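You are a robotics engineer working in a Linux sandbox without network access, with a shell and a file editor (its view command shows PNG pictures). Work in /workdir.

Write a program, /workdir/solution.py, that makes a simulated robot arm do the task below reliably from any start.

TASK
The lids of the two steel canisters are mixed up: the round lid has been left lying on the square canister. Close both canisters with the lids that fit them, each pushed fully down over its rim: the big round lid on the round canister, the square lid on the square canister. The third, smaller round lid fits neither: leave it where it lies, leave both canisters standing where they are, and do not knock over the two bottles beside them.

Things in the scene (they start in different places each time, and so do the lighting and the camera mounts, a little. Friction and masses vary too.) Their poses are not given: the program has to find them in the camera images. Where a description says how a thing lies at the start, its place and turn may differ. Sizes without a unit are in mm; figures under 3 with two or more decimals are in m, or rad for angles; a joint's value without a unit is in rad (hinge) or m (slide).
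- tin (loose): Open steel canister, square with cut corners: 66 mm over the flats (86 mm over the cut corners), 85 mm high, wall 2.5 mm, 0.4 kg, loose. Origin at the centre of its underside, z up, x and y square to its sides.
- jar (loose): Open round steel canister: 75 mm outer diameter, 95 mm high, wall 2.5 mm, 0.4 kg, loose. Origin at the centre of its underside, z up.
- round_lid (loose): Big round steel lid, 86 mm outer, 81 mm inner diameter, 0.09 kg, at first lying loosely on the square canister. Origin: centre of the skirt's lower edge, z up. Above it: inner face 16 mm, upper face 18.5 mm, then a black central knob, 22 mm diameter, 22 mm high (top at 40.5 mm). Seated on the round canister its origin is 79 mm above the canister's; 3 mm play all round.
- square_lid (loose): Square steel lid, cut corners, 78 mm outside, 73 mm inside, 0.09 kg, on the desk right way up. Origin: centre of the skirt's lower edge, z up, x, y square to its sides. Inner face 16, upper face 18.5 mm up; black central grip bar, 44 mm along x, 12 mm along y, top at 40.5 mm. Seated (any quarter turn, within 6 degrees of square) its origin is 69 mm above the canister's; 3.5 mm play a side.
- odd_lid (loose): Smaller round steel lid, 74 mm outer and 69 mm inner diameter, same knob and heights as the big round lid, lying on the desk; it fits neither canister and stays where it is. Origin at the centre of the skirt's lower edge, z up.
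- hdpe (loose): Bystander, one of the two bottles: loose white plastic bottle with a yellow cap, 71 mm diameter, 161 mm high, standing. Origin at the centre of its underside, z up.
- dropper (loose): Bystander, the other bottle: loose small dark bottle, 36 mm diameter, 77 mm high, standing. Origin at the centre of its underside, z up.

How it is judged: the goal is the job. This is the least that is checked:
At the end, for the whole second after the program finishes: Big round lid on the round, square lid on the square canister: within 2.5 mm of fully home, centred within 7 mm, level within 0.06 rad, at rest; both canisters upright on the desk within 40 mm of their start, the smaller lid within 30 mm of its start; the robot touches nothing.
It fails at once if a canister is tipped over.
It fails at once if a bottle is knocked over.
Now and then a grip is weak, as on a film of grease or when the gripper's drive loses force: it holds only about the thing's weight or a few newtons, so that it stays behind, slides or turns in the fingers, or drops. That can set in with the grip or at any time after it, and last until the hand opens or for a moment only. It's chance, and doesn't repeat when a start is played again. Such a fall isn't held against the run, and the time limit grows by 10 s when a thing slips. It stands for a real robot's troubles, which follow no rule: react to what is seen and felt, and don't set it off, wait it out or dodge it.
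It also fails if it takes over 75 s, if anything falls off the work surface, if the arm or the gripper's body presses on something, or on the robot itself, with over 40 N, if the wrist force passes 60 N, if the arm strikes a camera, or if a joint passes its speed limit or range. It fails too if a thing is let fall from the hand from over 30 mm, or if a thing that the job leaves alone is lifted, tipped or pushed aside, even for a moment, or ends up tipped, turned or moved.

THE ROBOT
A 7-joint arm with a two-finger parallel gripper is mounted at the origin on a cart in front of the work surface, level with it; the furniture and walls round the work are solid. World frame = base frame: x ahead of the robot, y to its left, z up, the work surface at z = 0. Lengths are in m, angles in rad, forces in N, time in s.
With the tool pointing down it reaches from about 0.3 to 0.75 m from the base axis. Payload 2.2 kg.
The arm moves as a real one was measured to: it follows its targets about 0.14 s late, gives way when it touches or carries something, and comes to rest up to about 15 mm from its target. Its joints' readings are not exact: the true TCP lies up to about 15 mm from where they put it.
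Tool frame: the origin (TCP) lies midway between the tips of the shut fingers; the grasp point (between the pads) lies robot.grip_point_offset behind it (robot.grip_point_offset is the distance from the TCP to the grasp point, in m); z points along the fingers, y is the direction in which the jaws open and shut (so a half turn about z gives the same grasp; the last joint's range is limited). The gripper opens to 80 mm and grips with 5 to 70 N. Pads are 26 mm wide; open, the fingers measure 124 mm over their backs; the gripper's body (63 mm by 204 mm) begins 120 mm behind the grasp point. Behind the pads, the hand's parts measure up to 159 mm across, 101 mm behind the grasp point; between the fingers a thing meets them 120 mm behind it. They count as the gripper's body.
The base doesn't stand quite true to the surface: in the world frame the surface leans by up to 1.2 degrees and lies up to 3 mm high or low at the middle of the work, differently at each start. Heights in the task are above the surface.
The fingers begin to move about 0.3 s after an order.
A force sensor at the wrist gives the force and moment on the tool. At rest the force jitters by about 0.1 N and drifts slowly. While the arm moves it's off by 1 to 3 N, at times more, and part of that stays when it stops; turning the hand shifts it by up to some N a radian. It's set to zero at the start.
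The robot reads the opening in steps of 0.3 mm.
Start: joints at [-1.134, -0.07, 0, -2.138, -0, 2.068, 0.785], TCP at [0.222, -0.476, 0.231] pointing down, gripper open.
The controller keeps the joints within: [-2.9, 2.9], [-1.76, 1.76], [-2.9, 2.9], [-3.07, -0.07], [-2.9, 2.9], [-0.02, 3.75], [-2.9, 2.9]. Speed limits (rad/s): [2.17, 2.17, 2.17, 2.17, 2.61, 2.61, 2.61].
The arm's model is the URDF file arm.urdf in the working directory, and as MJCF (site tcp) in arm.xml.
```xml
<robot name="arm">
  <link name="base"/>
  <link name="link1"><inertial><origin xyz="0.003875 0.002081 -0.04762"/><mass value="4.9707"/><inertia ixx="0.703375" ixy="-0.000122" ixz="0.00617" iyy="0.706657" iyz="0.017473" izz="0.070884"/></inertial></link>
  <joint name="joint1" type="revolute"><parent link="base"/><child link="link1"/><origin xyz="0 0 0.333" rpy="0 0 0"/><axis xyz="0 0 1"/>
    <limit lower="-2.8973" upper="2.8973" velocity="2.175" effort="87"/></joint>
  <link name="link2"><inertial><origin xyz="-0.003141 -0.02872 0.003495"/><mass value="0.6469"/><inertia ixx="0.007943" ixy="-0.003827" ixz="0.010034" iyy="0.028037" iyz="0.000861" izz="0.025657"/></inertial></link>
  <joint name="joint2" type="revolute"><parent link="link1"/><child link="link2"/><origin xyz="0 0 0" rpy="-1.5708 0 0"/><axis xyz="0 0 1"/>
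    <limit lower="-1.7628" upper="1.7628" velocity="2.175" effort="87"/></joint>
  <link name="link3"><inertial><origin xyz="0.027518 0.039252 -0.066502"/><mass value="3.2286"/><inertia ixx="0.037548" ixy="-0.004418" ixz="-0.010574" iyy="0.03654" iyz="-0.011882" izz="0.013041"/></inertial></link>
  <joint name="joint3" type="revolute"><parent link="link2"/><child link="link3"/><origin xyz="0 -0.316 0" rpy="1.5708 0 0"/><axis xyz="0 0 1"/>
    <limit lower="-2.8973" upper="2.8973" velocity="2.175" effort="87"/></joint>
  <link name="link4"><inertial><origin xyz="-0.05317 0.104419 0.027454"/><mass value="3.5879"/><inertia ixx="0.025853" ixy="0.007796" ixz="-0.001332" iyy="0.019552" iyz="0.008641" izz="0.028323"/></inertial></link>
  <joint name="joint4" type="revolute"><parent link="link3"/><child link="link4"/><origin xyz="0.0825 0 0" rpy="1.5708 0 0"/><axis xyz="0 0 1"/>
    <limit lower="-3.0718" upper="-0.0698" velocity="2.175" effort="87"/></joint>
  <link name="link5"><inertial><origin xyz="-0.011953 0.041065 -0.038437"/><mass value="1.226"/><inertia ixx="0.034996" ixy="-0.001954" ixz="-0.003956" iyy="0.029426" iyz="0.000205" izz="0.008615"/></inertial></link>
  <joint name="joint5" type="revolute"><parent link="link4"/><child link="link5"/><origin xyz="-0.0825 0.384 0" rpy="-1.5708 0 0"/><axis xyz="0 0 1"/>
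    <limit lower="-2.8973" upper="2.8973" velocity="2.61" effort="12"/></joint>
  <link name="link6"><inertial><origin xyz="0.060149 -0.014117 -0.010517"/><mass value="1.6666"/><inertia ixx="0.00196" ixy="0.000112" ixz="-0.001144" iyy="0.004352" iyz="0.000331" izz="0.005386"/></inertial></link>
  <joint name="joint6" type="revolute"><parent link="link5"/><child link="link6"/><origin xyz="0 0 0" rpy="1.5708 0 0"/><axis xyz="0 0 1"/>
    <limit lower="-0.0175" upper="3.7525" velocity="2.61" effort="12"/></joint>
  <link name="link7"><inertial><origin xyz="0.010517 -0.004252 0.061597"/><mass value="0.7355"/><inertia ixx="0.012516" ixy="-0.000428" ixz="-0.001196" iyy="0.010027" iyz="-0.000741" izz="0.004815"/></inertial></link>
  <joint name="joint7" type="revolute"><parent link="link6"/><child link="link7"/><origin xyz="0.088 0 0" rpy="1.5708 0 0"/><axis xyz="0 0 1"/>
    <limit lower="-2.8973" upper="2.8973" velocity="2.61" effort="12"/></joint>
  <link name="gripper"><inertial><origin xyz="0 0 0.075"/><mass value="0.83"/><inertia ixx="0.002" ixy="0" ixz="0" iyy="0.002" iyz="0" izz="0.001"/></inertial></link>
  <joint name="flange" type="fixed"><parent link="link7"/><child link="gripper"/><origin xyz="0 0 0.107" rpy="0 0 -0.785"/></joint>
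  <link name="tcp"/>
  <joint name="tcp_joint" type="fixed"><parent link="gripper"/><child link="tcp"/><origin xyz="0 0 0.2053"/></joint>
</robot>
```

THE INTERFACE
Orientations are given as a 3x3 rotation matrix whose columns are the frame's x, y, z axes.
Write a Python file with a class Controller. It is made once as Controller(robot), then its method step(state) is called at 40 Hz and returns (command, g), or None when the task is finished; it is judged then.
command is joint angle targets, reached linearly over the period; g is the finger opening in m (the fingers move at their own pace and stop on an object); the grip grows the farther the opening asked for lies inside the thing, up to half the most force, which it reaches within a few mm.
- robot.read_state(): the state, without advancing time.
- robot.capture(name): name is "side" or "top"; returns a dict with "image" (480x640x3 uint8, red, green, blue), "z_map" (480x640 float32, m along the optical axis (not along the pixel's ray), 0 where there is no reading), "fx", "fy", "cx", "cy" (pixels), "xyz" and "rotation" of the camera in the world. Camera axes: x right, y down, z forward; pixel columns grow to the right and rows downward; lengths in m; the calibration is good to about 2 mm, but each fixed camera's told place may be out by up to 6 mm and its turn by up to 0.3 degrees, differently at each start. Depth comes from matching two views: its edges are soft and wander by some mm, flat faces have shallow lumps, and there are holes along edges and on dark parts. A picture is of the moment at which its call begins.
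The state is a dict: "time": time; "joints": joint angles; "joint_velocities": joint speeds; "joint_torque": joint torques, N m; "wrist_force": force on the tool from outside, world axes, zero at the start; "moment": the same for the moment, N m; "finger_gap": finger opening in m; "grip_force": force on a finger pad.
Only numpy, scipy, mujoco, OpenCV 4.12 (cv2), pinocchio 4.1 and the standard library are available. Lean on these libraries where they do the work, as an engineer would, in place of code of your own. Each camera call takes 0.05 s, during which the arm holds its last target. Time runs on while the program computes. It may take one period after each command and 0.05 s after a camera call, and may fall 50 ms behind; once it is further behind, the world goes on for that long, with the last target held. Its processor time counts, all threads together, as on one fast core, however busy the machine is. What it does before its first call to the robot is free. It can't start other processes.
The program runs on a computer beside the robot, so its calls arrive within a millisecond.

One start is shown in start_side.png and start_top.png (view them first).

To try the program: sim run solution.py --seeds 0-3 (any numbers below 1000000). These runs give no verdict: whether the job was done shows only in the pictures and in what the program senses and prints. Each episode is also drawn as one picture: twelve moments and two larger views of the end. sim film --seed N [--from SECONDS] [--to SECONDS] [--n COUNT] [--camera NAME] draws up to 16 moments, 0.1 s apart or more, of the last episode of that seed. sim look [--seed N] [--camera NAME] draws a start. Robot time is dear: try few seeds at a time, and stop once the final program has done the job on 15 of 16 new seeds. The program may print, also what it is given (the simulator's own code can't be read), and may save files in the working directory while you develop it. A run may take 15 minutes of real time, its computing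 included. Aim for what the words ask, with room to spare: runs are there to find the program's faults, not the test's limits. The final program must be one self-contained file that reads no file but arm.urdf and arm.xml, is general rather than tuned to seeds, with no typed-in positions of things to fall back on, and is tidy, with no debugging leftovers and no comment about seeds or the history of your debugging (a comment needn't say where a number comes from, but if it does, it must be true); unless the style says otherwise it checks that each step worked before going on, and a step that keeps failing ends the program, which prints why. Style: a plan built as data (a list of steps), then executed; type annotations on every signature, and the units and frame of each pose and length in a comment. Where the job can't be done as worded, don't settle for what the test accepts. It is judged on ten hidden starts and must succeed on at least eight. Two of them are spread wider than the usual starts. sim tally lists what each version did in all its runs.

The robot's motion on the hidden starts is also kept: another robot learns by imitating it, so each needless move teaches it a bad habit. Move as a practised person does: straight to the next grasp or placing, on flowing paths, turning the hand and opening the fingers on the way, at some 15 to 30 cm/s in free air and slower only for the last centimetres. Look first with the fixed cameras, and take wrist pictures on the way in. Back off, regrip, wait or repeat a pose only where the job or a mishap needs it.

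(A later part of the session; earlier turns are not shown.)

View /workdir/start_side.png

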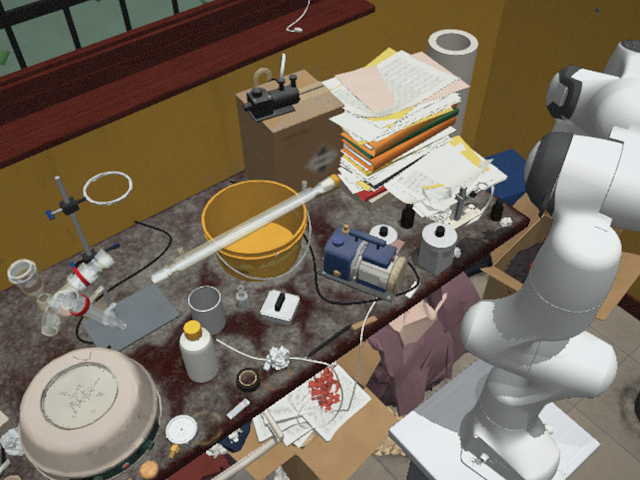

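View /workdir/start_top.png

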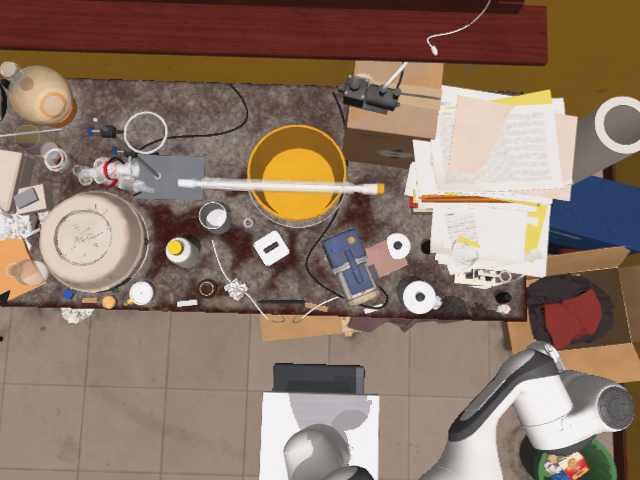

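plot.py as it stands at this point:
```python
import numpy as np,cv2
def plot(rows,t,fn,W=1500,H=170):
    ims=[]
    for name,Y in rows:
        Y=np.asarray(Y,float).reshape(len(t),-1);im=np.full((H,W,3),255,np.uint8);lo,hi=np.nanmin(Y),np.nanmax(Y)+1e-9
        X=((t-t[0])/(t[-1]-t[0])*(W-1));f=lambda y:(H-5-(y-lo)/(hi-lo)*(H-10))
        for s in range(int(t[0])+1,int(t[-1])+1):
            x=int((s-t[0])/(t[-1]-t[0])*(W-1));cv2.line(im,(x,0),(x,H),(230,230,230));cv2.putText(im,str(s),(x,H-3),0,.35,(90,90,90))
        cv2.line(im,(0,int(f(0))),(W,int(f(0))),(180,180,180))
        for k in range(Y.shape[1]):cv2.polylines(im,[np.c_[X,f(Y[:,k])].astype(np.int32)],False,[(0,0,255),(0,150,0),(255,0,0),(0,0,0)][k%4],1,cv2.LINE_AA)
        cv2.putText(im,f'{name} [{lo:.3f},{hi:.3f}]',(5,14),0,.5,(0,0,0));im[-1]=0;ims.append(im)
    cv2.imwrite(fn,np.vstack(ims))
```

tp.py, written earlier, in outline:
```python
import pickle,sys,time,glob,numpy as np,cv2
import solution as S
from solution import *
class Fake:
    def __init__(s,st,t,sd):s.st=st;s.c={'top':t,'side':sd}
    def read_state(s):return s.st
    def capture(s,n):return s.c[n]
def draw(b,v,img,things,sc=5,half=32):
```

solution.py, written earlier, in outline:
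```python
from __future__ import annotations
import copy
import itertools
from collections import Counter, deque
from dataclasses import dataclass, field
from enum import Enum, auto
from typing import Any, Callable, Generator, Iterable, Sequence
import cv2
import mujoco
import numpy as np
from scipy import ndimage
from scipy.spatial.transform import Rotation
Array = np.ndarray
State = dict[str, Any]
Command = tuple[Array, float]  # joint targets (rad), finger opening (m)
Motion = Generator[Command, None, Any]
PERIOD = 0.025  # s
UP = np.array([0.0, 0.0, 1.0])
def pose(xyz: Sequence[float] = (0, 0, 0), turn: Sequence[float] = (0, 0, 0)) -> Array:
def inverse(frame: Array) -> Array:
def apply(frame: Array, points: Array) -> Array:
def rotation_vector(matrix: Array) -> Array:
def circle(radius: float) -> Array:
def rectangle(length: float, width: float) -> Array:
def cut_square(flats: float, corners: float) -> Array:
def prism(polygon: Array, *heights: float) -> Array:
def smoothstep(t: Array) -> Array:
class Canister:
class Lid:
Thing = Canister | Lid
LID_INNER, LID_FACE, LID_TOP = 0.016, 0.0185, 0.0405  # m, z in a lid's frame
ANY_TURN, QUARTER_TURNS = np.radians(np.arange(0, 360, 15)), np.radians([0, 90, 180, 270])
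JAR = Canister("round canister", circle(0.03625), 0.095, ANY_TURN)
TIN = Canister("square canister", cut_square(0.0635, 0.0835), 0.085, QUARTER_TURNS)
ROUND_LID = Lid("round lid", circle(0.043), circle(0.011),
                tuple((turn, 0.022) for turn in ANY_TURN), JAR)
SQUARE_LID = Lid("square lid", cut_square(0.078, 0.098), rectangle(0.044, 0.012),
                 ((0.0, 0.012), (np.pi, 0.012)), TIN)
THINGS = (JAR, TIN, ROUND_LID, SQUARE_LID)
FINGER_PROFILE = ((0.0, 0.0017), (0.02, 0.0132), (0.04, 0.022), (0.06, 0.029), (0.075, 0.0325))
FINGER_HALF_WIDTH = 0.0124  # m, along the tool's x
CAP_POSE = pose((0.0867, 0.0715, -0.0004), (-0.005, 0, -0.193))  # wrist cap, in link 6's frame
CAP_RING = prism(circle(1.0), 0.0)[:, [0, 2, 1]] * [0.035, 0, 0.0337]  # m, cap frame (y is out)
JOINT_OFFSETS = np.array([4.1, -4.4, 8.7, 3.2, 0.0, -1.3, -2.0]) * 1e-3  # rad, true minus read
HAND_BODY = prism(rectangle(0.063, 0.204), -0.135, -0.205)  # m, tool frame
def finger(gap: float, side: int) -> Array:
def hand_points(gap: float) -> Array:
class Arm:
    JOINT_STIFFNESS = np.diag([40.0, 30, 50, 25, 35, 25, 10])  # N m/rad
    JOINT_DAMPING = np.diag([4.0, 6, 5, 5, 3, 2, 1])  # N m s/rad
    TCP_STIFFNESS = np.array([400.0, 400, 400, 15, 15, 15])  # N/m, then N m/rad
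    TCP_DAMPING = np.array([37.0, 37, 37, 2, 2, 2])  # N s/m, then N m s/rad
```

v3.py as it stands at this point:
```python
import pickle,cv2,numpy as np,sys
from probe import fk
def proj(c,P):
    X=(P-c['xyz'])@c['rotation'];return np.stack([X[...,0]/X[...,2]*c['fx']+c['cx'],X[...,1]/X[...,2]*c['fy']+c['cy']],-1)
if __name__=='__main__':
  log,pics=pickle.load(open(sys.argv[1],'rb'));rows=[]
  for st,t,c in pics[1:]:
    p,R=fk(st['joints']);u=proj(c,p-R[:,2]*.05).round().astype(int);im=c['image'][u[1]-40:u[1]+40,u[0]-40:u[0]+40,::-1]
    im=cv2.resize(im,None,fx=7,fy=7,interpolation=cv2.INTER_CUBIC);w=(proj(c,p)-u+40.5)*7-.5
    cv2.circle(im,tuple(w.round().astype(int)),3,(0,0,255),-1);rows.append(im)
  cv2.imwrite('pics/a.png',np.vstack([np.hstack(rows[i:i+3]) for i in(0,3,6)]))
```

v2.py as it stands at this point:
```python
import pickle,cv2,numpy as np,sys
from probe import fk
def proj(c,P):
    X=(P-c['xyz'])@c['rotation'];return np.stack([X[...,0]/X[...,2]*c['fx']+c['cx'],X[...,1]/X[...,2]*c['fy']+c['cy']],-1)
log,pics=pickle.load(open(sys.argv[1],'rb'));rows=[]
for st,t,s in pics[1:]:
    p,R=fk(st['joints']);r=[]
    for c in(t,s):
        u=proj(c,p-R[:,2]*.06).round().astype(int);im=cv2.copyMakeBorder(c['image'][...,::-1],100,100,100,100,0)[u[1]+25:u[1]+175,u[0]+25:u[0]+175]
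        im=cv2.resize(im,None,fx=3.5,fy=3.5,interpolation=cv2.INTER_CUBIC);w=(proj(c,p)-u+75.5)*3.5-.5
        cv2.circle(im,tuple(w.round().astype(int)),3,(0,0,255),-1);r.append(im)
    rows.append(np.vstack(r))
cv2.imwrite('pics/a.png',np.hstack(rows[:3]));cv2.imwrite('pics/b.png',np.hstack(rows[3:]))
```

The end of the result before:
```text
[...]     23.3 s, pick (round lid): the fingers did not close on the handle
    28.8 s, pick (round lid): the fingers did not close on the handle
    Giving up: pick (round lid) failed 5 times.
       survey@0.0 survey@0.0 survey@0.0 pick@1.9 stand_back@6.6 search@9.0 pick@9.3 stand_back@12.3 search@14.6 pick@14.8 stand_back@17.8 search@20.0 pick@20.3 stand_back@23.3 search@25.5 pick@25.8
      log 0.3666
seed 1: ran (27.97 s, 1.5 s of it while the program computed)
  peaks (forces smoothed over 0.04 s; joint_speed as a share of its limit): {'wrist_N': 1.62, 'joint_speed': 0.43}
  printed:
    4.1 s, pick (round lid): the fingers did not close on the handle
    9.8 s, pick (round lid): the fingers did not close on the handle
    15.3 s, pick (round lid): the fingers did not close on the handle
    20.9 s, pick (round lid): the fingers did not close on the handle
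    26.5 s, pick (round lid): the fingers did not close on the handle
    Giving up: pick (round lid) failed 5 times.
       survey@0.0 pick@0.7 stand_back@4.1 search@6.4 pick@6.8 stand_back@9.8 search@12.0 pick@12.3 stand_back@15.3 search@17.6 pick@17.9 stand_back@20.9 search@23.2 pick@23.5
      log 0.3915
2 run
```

```bash
cd /workdir; cat > ev.py <<'E'
import pickle,sys,numpy as np,cv2
from solution import *
from plot import plot
from tp import Fake,draw
log,pics,EV,marks=pickle.load(open(f'data/r_{sys.argv[1]}.pkl','rb'))
t=np.array([l[0]['time'] for l in log]);g=lambda k:np.array([l[0][k] for l in log]);A=Arm()
P=np.array([A.tool(q)[:3,3] for q in g('joints')]);R=np.array([A.tool(l[2])[:3,3] for l in log])
plot([('xyz',np.array([l[3][:3,3] for l in log])),('speed',np.linalg.norm(np.gradient(P,t,axis=0),axis=1)),('err mm',(P-R)*1e3),('F',g('wrist_force')),('M',g('moment')),('gap',np.c_[g('finger_gap'),[l[1][1] for l in log]]),('grip',g('grip_force')),('q7',g('joints')[:,6]),('dt',np.gradient(t))],t,'pics/a.png',H=150)
for e in EV:print('%.2f %s %s vis %.2f q %.2f'%e[:5],e[5].round(1))
N={t.name:t for t in THINGS};ims=[]
for n,st,d,(x,an,car) in pics:
    if n!='side' or st['time']<.3 and an:continue
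    b=Belief(A);b.x=x;b.anchors={N[k]:a for k,a in an.items()};b.carried=N.get(car);v=View(Fake(st,d,d),n)
    C=inverse(b.camera(x,v));T=C@b.tool(x,v.joints);c=v.project(T[:3,3]).round().astype(int);h,sc=38,5
    im=cv2.resize(cv2.copyMakeBorder(d['image'][...,::-1],99,99,99,99,0)[c[1]+105-h:c[1]+105+h,c[0]+99-h:c[0]+99+h],None,fx=sc,fy=sc,interpolation=cv2.INTER_CUBIC)
    L=[(T,Part(finger(v.gap,s),Look.OCHRE,(-.068,1)),(0,255,0)) for s in(1,-1)]+[(C@b.placed(x,th,v.joints),p,(0,0,255) if isinstance(th,Lid) else (255,0,0)) for th in b.anchors for p in parts_of(th,n,b.hand_covers(v,th))]
    for T,p,col in L:
        for u in (v.project(apply(T,v.outline(p,T)[0]))-c-[0,6]+h+.5)*sc-.5: cv2.circle(im,tuple(u.round().astype(int)),1,col,-1)
    cv2.putText(im,'%.2f'%st['time'],(5,18),0,.6,(255,255,0),2);ims.append(im)
ims=ims[:16];ims+=[ims[0]*0]*(-len(ims)%4);cv2.imwrite('pics/b.png',np.vstack([np.hstack(ims[i:i+4]) for i in range(0,len(ims),4)]))
E
python ev.py 0.3915 | head -24; ls -la data; ulimit -a | grep file
```

View /workdir/pics/a.png

View /workdir/pics/b.png

```text
0.05 top DARK vis 1.00 q 0.76 [-0.5 -0.9 -2.3]
0.05 top STEP vis 1.00 q 0.99 [-0.5 -0.1 -0.2]
0.05 side STEP vis 1.00 q 0.66 [ 0.7 -0.6 -0.5]
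0.05 top STEP vis 1.00 q 0.96 [-0.3 -0.2  0.1]
0.05 side STEP vis 0.54 q 0.81 [ 0.2 -0.  -0. ]
0.05 top RIDGE vis 1.00 q 0.98 [-0.6 -0.7 -0.3]
0.05 side RIDGE vis 1.00 q 1.00 [ 0.  -0.1 -0.2]
2.47 top DARK vis 1.00 q 0.96 [0.2 0.4 2. ]
2.67 side DARK vis 0.55 q 1.00 [ 0. -0.  0.]
2.67 side OCHRE vis 1.00 q 0.84 [-0.4 -0.3 -0. ]
3.04 side DARK vis 0.53 q 1.00 [ 0. -0. -0.]
3.04 side OCHRE vis 1.00 q 0.95 [-0.2  0.1 -0.1]
6.47 top STEP vis 0.48 q 0.75 [ 2.1 -2.4  0.1]
6.47 side STEP vis 0.64 q 0.11 [0. 0. 0.]
6.47 top STEP vis 1.00 q 0.27 [0. 0. 0.]
6.47 side STEP vis 0.60 q 0.41 [ 2.4  2.1 -0.1]
6.47 top STEP vis 1.00 q 0.99 [ 0.6 -1.5 -3.4]
6.47 side STEP vis 1.00 q 0.67 [-0.1  0.6  2.5]
8.10 top DARK vis 1.00 q 0.96 [-0.   0.   0.1]
8.28 side DARK vis 0.55 q 1.00 [-0. -0. -0.]
8.28 side OCHRE vis 1.00 q 0.88 [ 0.  -0.1  0.1]
8.68 side DARK vis 0.54 q 1.00 [-0. -0.  0.]
8.68 side OCHRE vis 1.00 q 0.94 [-0.1  0.1 -0. ]
12.07 top STEP vis 0.46 q 0.82 [ 0.6 -3.2  0.1]
total 473136
drwxr-xr-x 2 agent agent     4096 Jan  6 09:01 .
drwxr-xr-x 4 agent agent     4096 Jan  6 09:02 ..
-rw-r--r-- 1 agent agent 43306375 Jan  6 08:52 c0.pkl
-rw-r--r-- 1 agent agent 43306375 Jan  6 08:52 c1.pkl
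-rw-r--r-- 1 agent agent 43306375 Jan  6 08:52 c2.pkl
-rw-r--r-- 1 agent agent 43306375 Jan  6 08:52 c3.pkl
-rw-r--r-- 1 agent agent 30434450 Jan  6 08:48 p0.pkl
-rw-r--r-- 1 agent agent 67108864 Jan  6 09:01 r_0.3666.pkl
-rw-r--r-- 1 agent agent 58823234 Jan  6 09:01 r_0.3915.pkl
-rw-r--r-- 1 agent agent 12904999 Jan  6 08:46 s0.pkl
-rw-r--r-- 1 agent agent 12904999 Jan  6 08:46 s1.pkl
-rw-r--r-- 1 agent agent 12904999 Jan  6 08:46 s10.pkl
-rw-r--r-- 1 agent agent 12904999 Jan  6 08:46 s11.pkl
-rw-r--r-- 1 agent agent 12904999 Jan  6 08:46 s2.pkl
-rw-r--r-- 1 agent agent 12904999 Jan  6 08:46 s3.pkl
-rw-r--r-- 1 agent agent 12904999 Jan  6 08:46 s4.pkl
-rw-r--r-- 1 agent agent 12904999 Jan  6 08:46 s5.pkl
-rw-r--r-- 1 agent agent 12904999 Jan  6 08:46 s6.pkl
-rw-r--r-- 1 agent agent 12904999 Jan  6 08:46 s7.pkl
-rw-r--r-- 1 agent agent 12904999 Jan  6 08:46 s8.pkl
-rw-r--r-- 1 agent agent 12904999 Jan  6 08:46 s9.pkl
core file size              (blocks, -c) 0
file size                   (blocks, -f) unlimited
open files                          (-n) 20000
file locks                          (-x) unlimited
```

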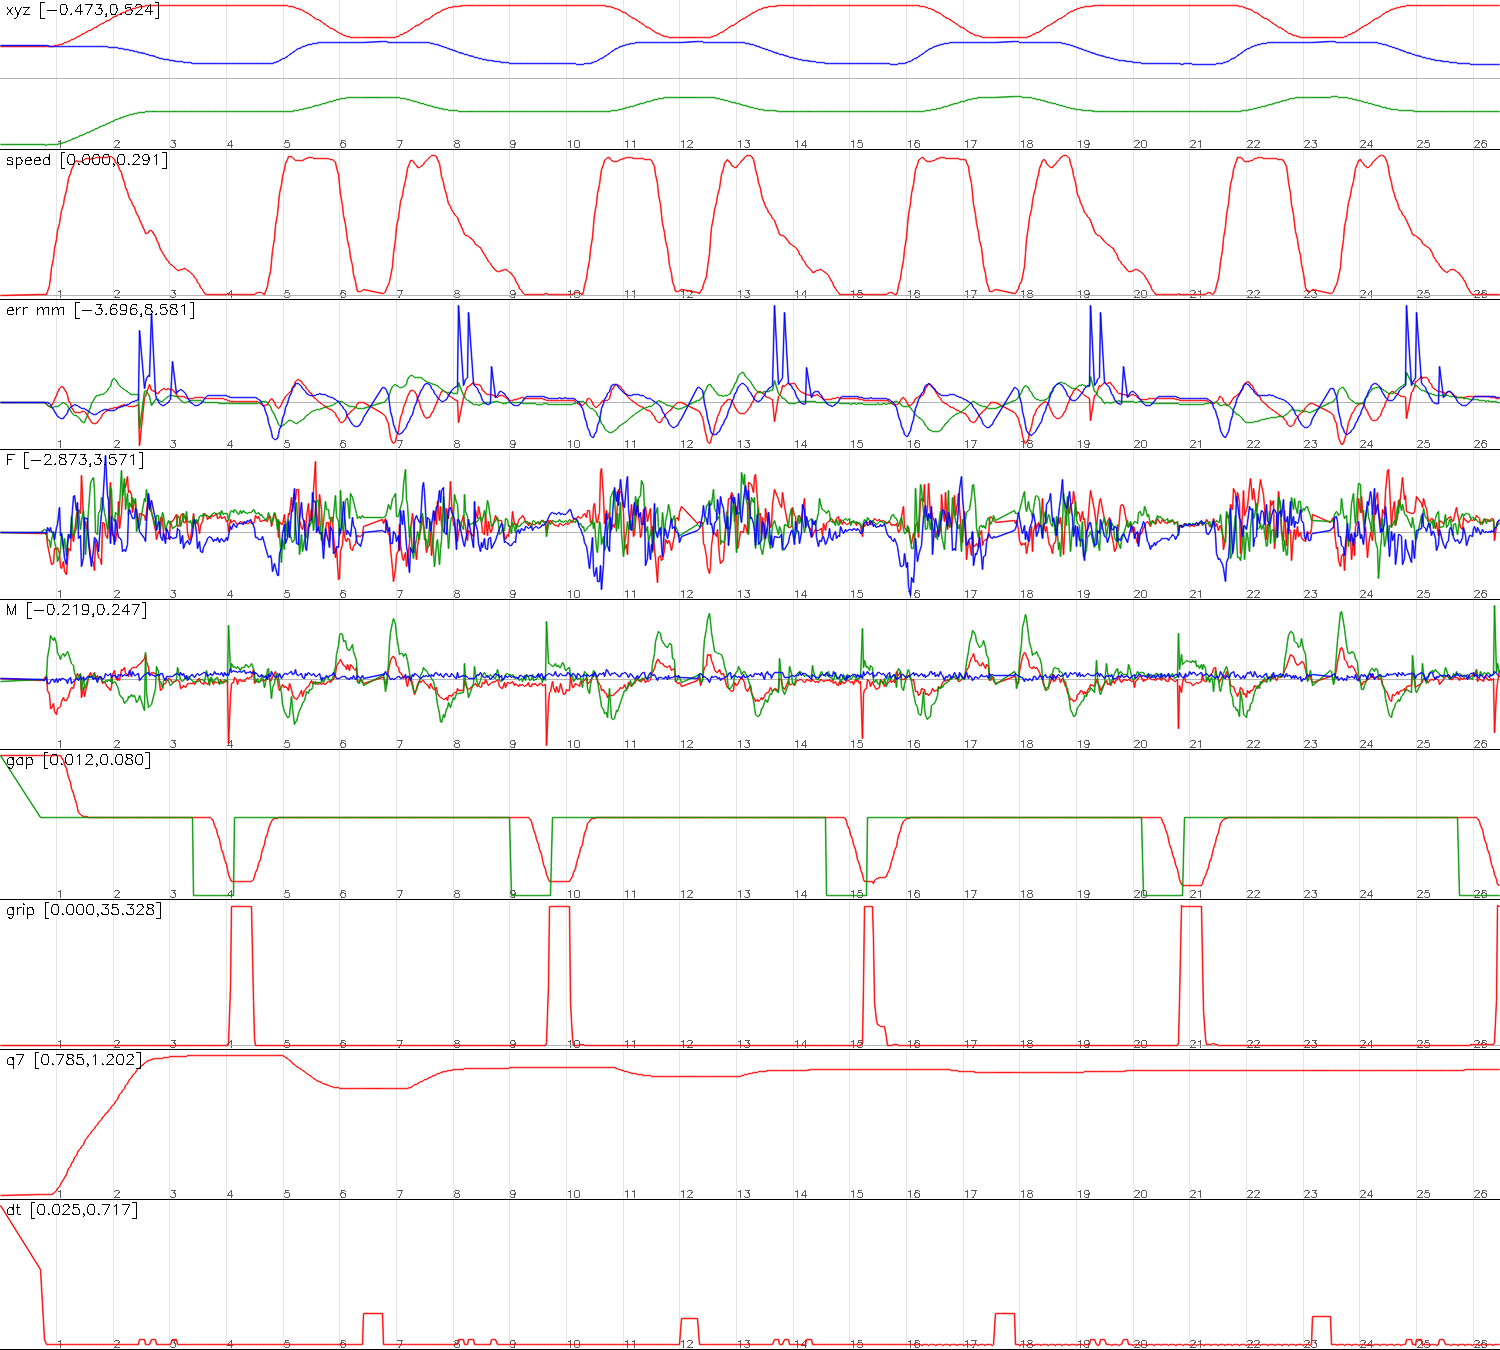

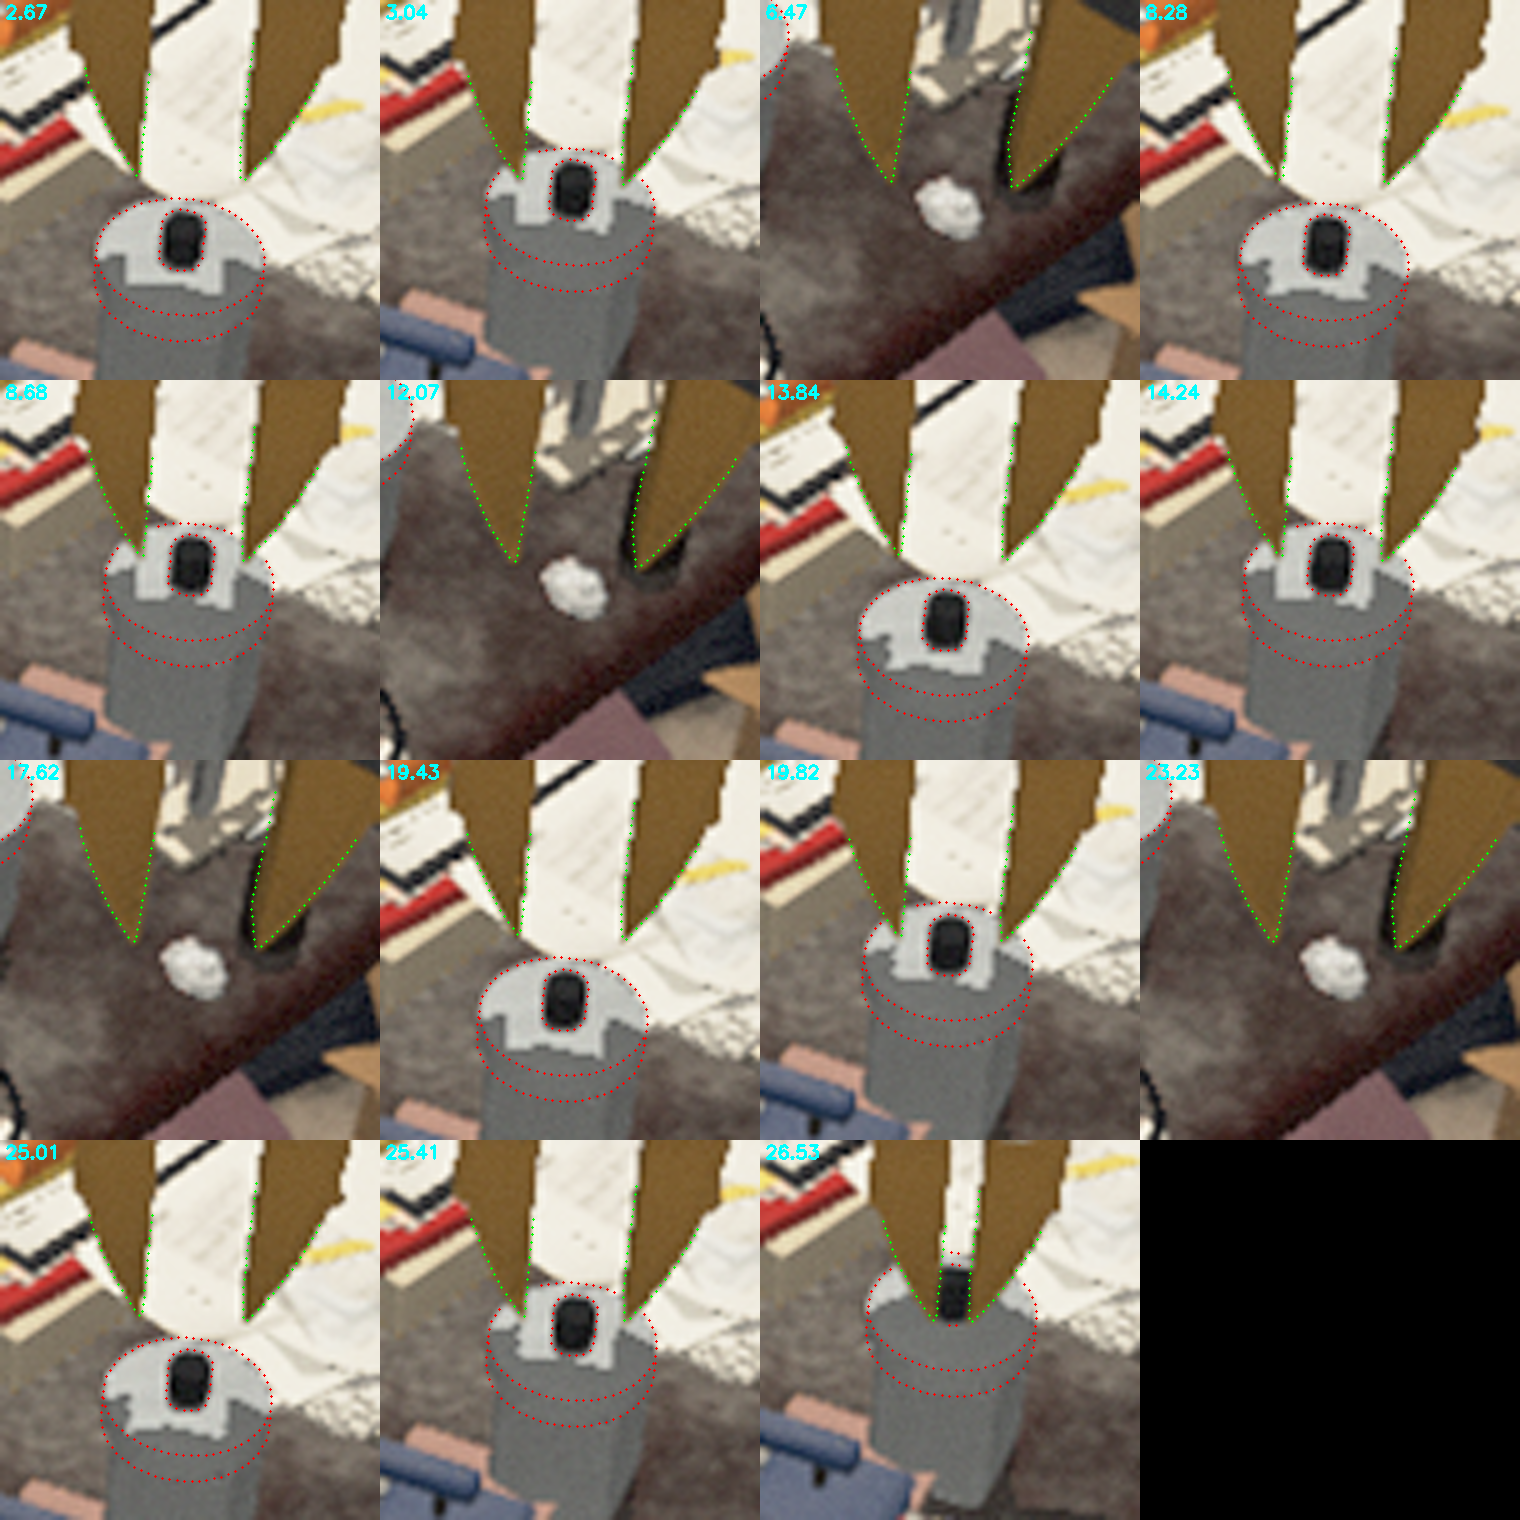

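```bash
cd /workdir; cat > tj.py <<'E'
from tp import *
ims=[]
for i in range(12):
  d=pickle.load(open(f'data/s{i}.pkl','rb'))
  for k in range(3):
    r=Fake(d['st'],d['top'][k],d['side'][k]);V=[View(r,'top'),View(r,'side')];b=Belief(Arm())
    for v in V:b.see_desk(v)
    b.see_cap(V[0])
    for th,h in((ROUND_LID,.085),(SQUARE_LID,0)):b=best_guess(b,V,th,lid_guesses(b,V[0],th,h,3),h)
    vs=[bright_line(overhead(b,v,JAR.height),JAR.rim,[0]) for v in V];vv=sum(vs)
    G=peaks(vv,np.zeros(1),b,0,3);o=[]
    for g in G:
        c=Obstacles.cells(g[:3,3]);t=b.clone();t.assume(JAR,g,[.004,.004,.008,.12,.12,0]);t.rest(JAR,0);m=[t.see_thing(v,JAR,.3,3) for v in V]
        o.append(f'{g[:2,3].round(3)} {vs[0][0][c]:.2f}+{vs[1][0][c]:.2f} q {m[0].quality:.2f} {m[1].quality:.2f}')
        if k==0 and i in(1,6) and g is G[0]: ims.append(np.hstack([draw(t,v,r.c[v.name]['image'],[JAR],10,26)[0] for v in V]))
    if k==0 or i in(1,6):print(i,' | '.join(o))
cv2.imwrite('pics/a.png',np.vstack(ims))
E
python tj.py
```

View /workdir/pics/a.png

```text
0 [0.615 0.302] 0.66+0.74 q 0.98 1.00 | [ 0.525 -0.238] 0.58+0.53 q 0.33 0.39 | [ 0.63 -0.15] 0.42+0.22 q 0.55 0.10
1 [ 0.44 -0.28] 0.67+0.60 q 0.97 0.90 | [0.525 0.202] 0.67+0.54 q 0.32 0.20 | [0.533 0.082] 0.53+0.17 q 0.51 0.16
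1 [ 0.44 -0.28] 0.66+0.62 q 0.97 0.94 | [0.525 0.202] 0.66+0.54 q 0.35 0.27 | [0.533 0.082] 0.53+0.17 q 0.51 0.18
1 [0.525 0.202] 0.67+0.55 q 0.33 0.27 | [ 0.44 -0.28] 0.65+0.54 q 0.97 0.92 | [0.533 0.082] 0.54+0.16 q 0.49 0.16
2 [0.525 0.22 ] 0.67+0.82 q 0.96 1.00 | [ 0.495 -0.3  ] 0.40+0.36 q 0.35 0.18 | [0.525 0.09 ] 0.58+0.14 q 0.48 0.25
3 [0.56 0.34] 0.76+0.84 q 0.98 1.00 | [ 0.46  -0.295] 0.62+0.52 q 0.32 0.42 | [0.518 0.132] 0.50+0.28 q 0.50 0.28
4 [ 0.543 -0.2  ] 0.75+0.75 q 0.96 1.00 | [0.58 0.39] 0.65+0.62 q 0.35 0.27 | [ 0.633 -0.158] 0.51+0.11 q 0.50 0.12
5 [ 0.495 -0.27 ] 0.72+0.63 q 0.96 0.96 | [0.618 0.335] 0.65+0.57 q 0.35 0.25 | [0.738 0.602] 0.46+0.14 q 0.61 0.19
6 [ 0.55  -0.283] 0.58+0.71 q 0.93 1.00 | [0.535 0.312] 0.66+0.62 q 0.34 0.29 | [ 0.613 -0.103] 0.15+0.48 q 0.11 0.53
6 [ 0.553 -0.283] 0.64+0.68 q 0.95 1.00 | [0.535 0.312] 0.66+0.61 q 0.34 0.29 | [ 0.613 -0.1  ] 0.17+0.47 q 0.11 0.53
6 [ 0.55  -0.283] 0.57+0.71 q 0.95 1.00 | [0.535 0.312] 0.65+0.62 q 0.36 0.19 | [ 0.613 -0.103] 0.15+0.49 q 0.11 0.53
7 [0.575 0.422] 0.73+0.83 q 1.00 0.98 | [ 0.423 -0.303] 0.61+0.52 q 0.36 0.30 | [0.49 0.16] 0.54+0.25 q 0.48 0.33
8 [0.568 0.315] 0.60+0.77 q 1.00 0.98 | [ 0.538 -0.21 ] 0.61+0.65 q 0.34 0.35 | [0.748 0.582] 0.49+0.12 q 0.67 0.30
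9 [ 0.53  -0.195] 0.81+0.79 q 1.00 1.00 | [0.52  0.277] 0.64+0.58 q 0.33 0.30 | [0.738 0.57 ] 0.53+0.10 q 0.67 0.00
10 [ 0.54  -0.188] 0.73+0.66 q 0.95 0.96 | [0.533 0.295] 0.64+0.56 q 0.32 0.24 | [0.738 0.575] 0.45+0.07 q 0.71 0.09
11 [ 0.458 -0.25 ] 0.85+0.56 q 1.00 0.85 | [0.578 0.347] 0.70+0.62 q 0.46 0.40 | [0.735 0.577] 0.48+0.15 q 0.85 0.24
```

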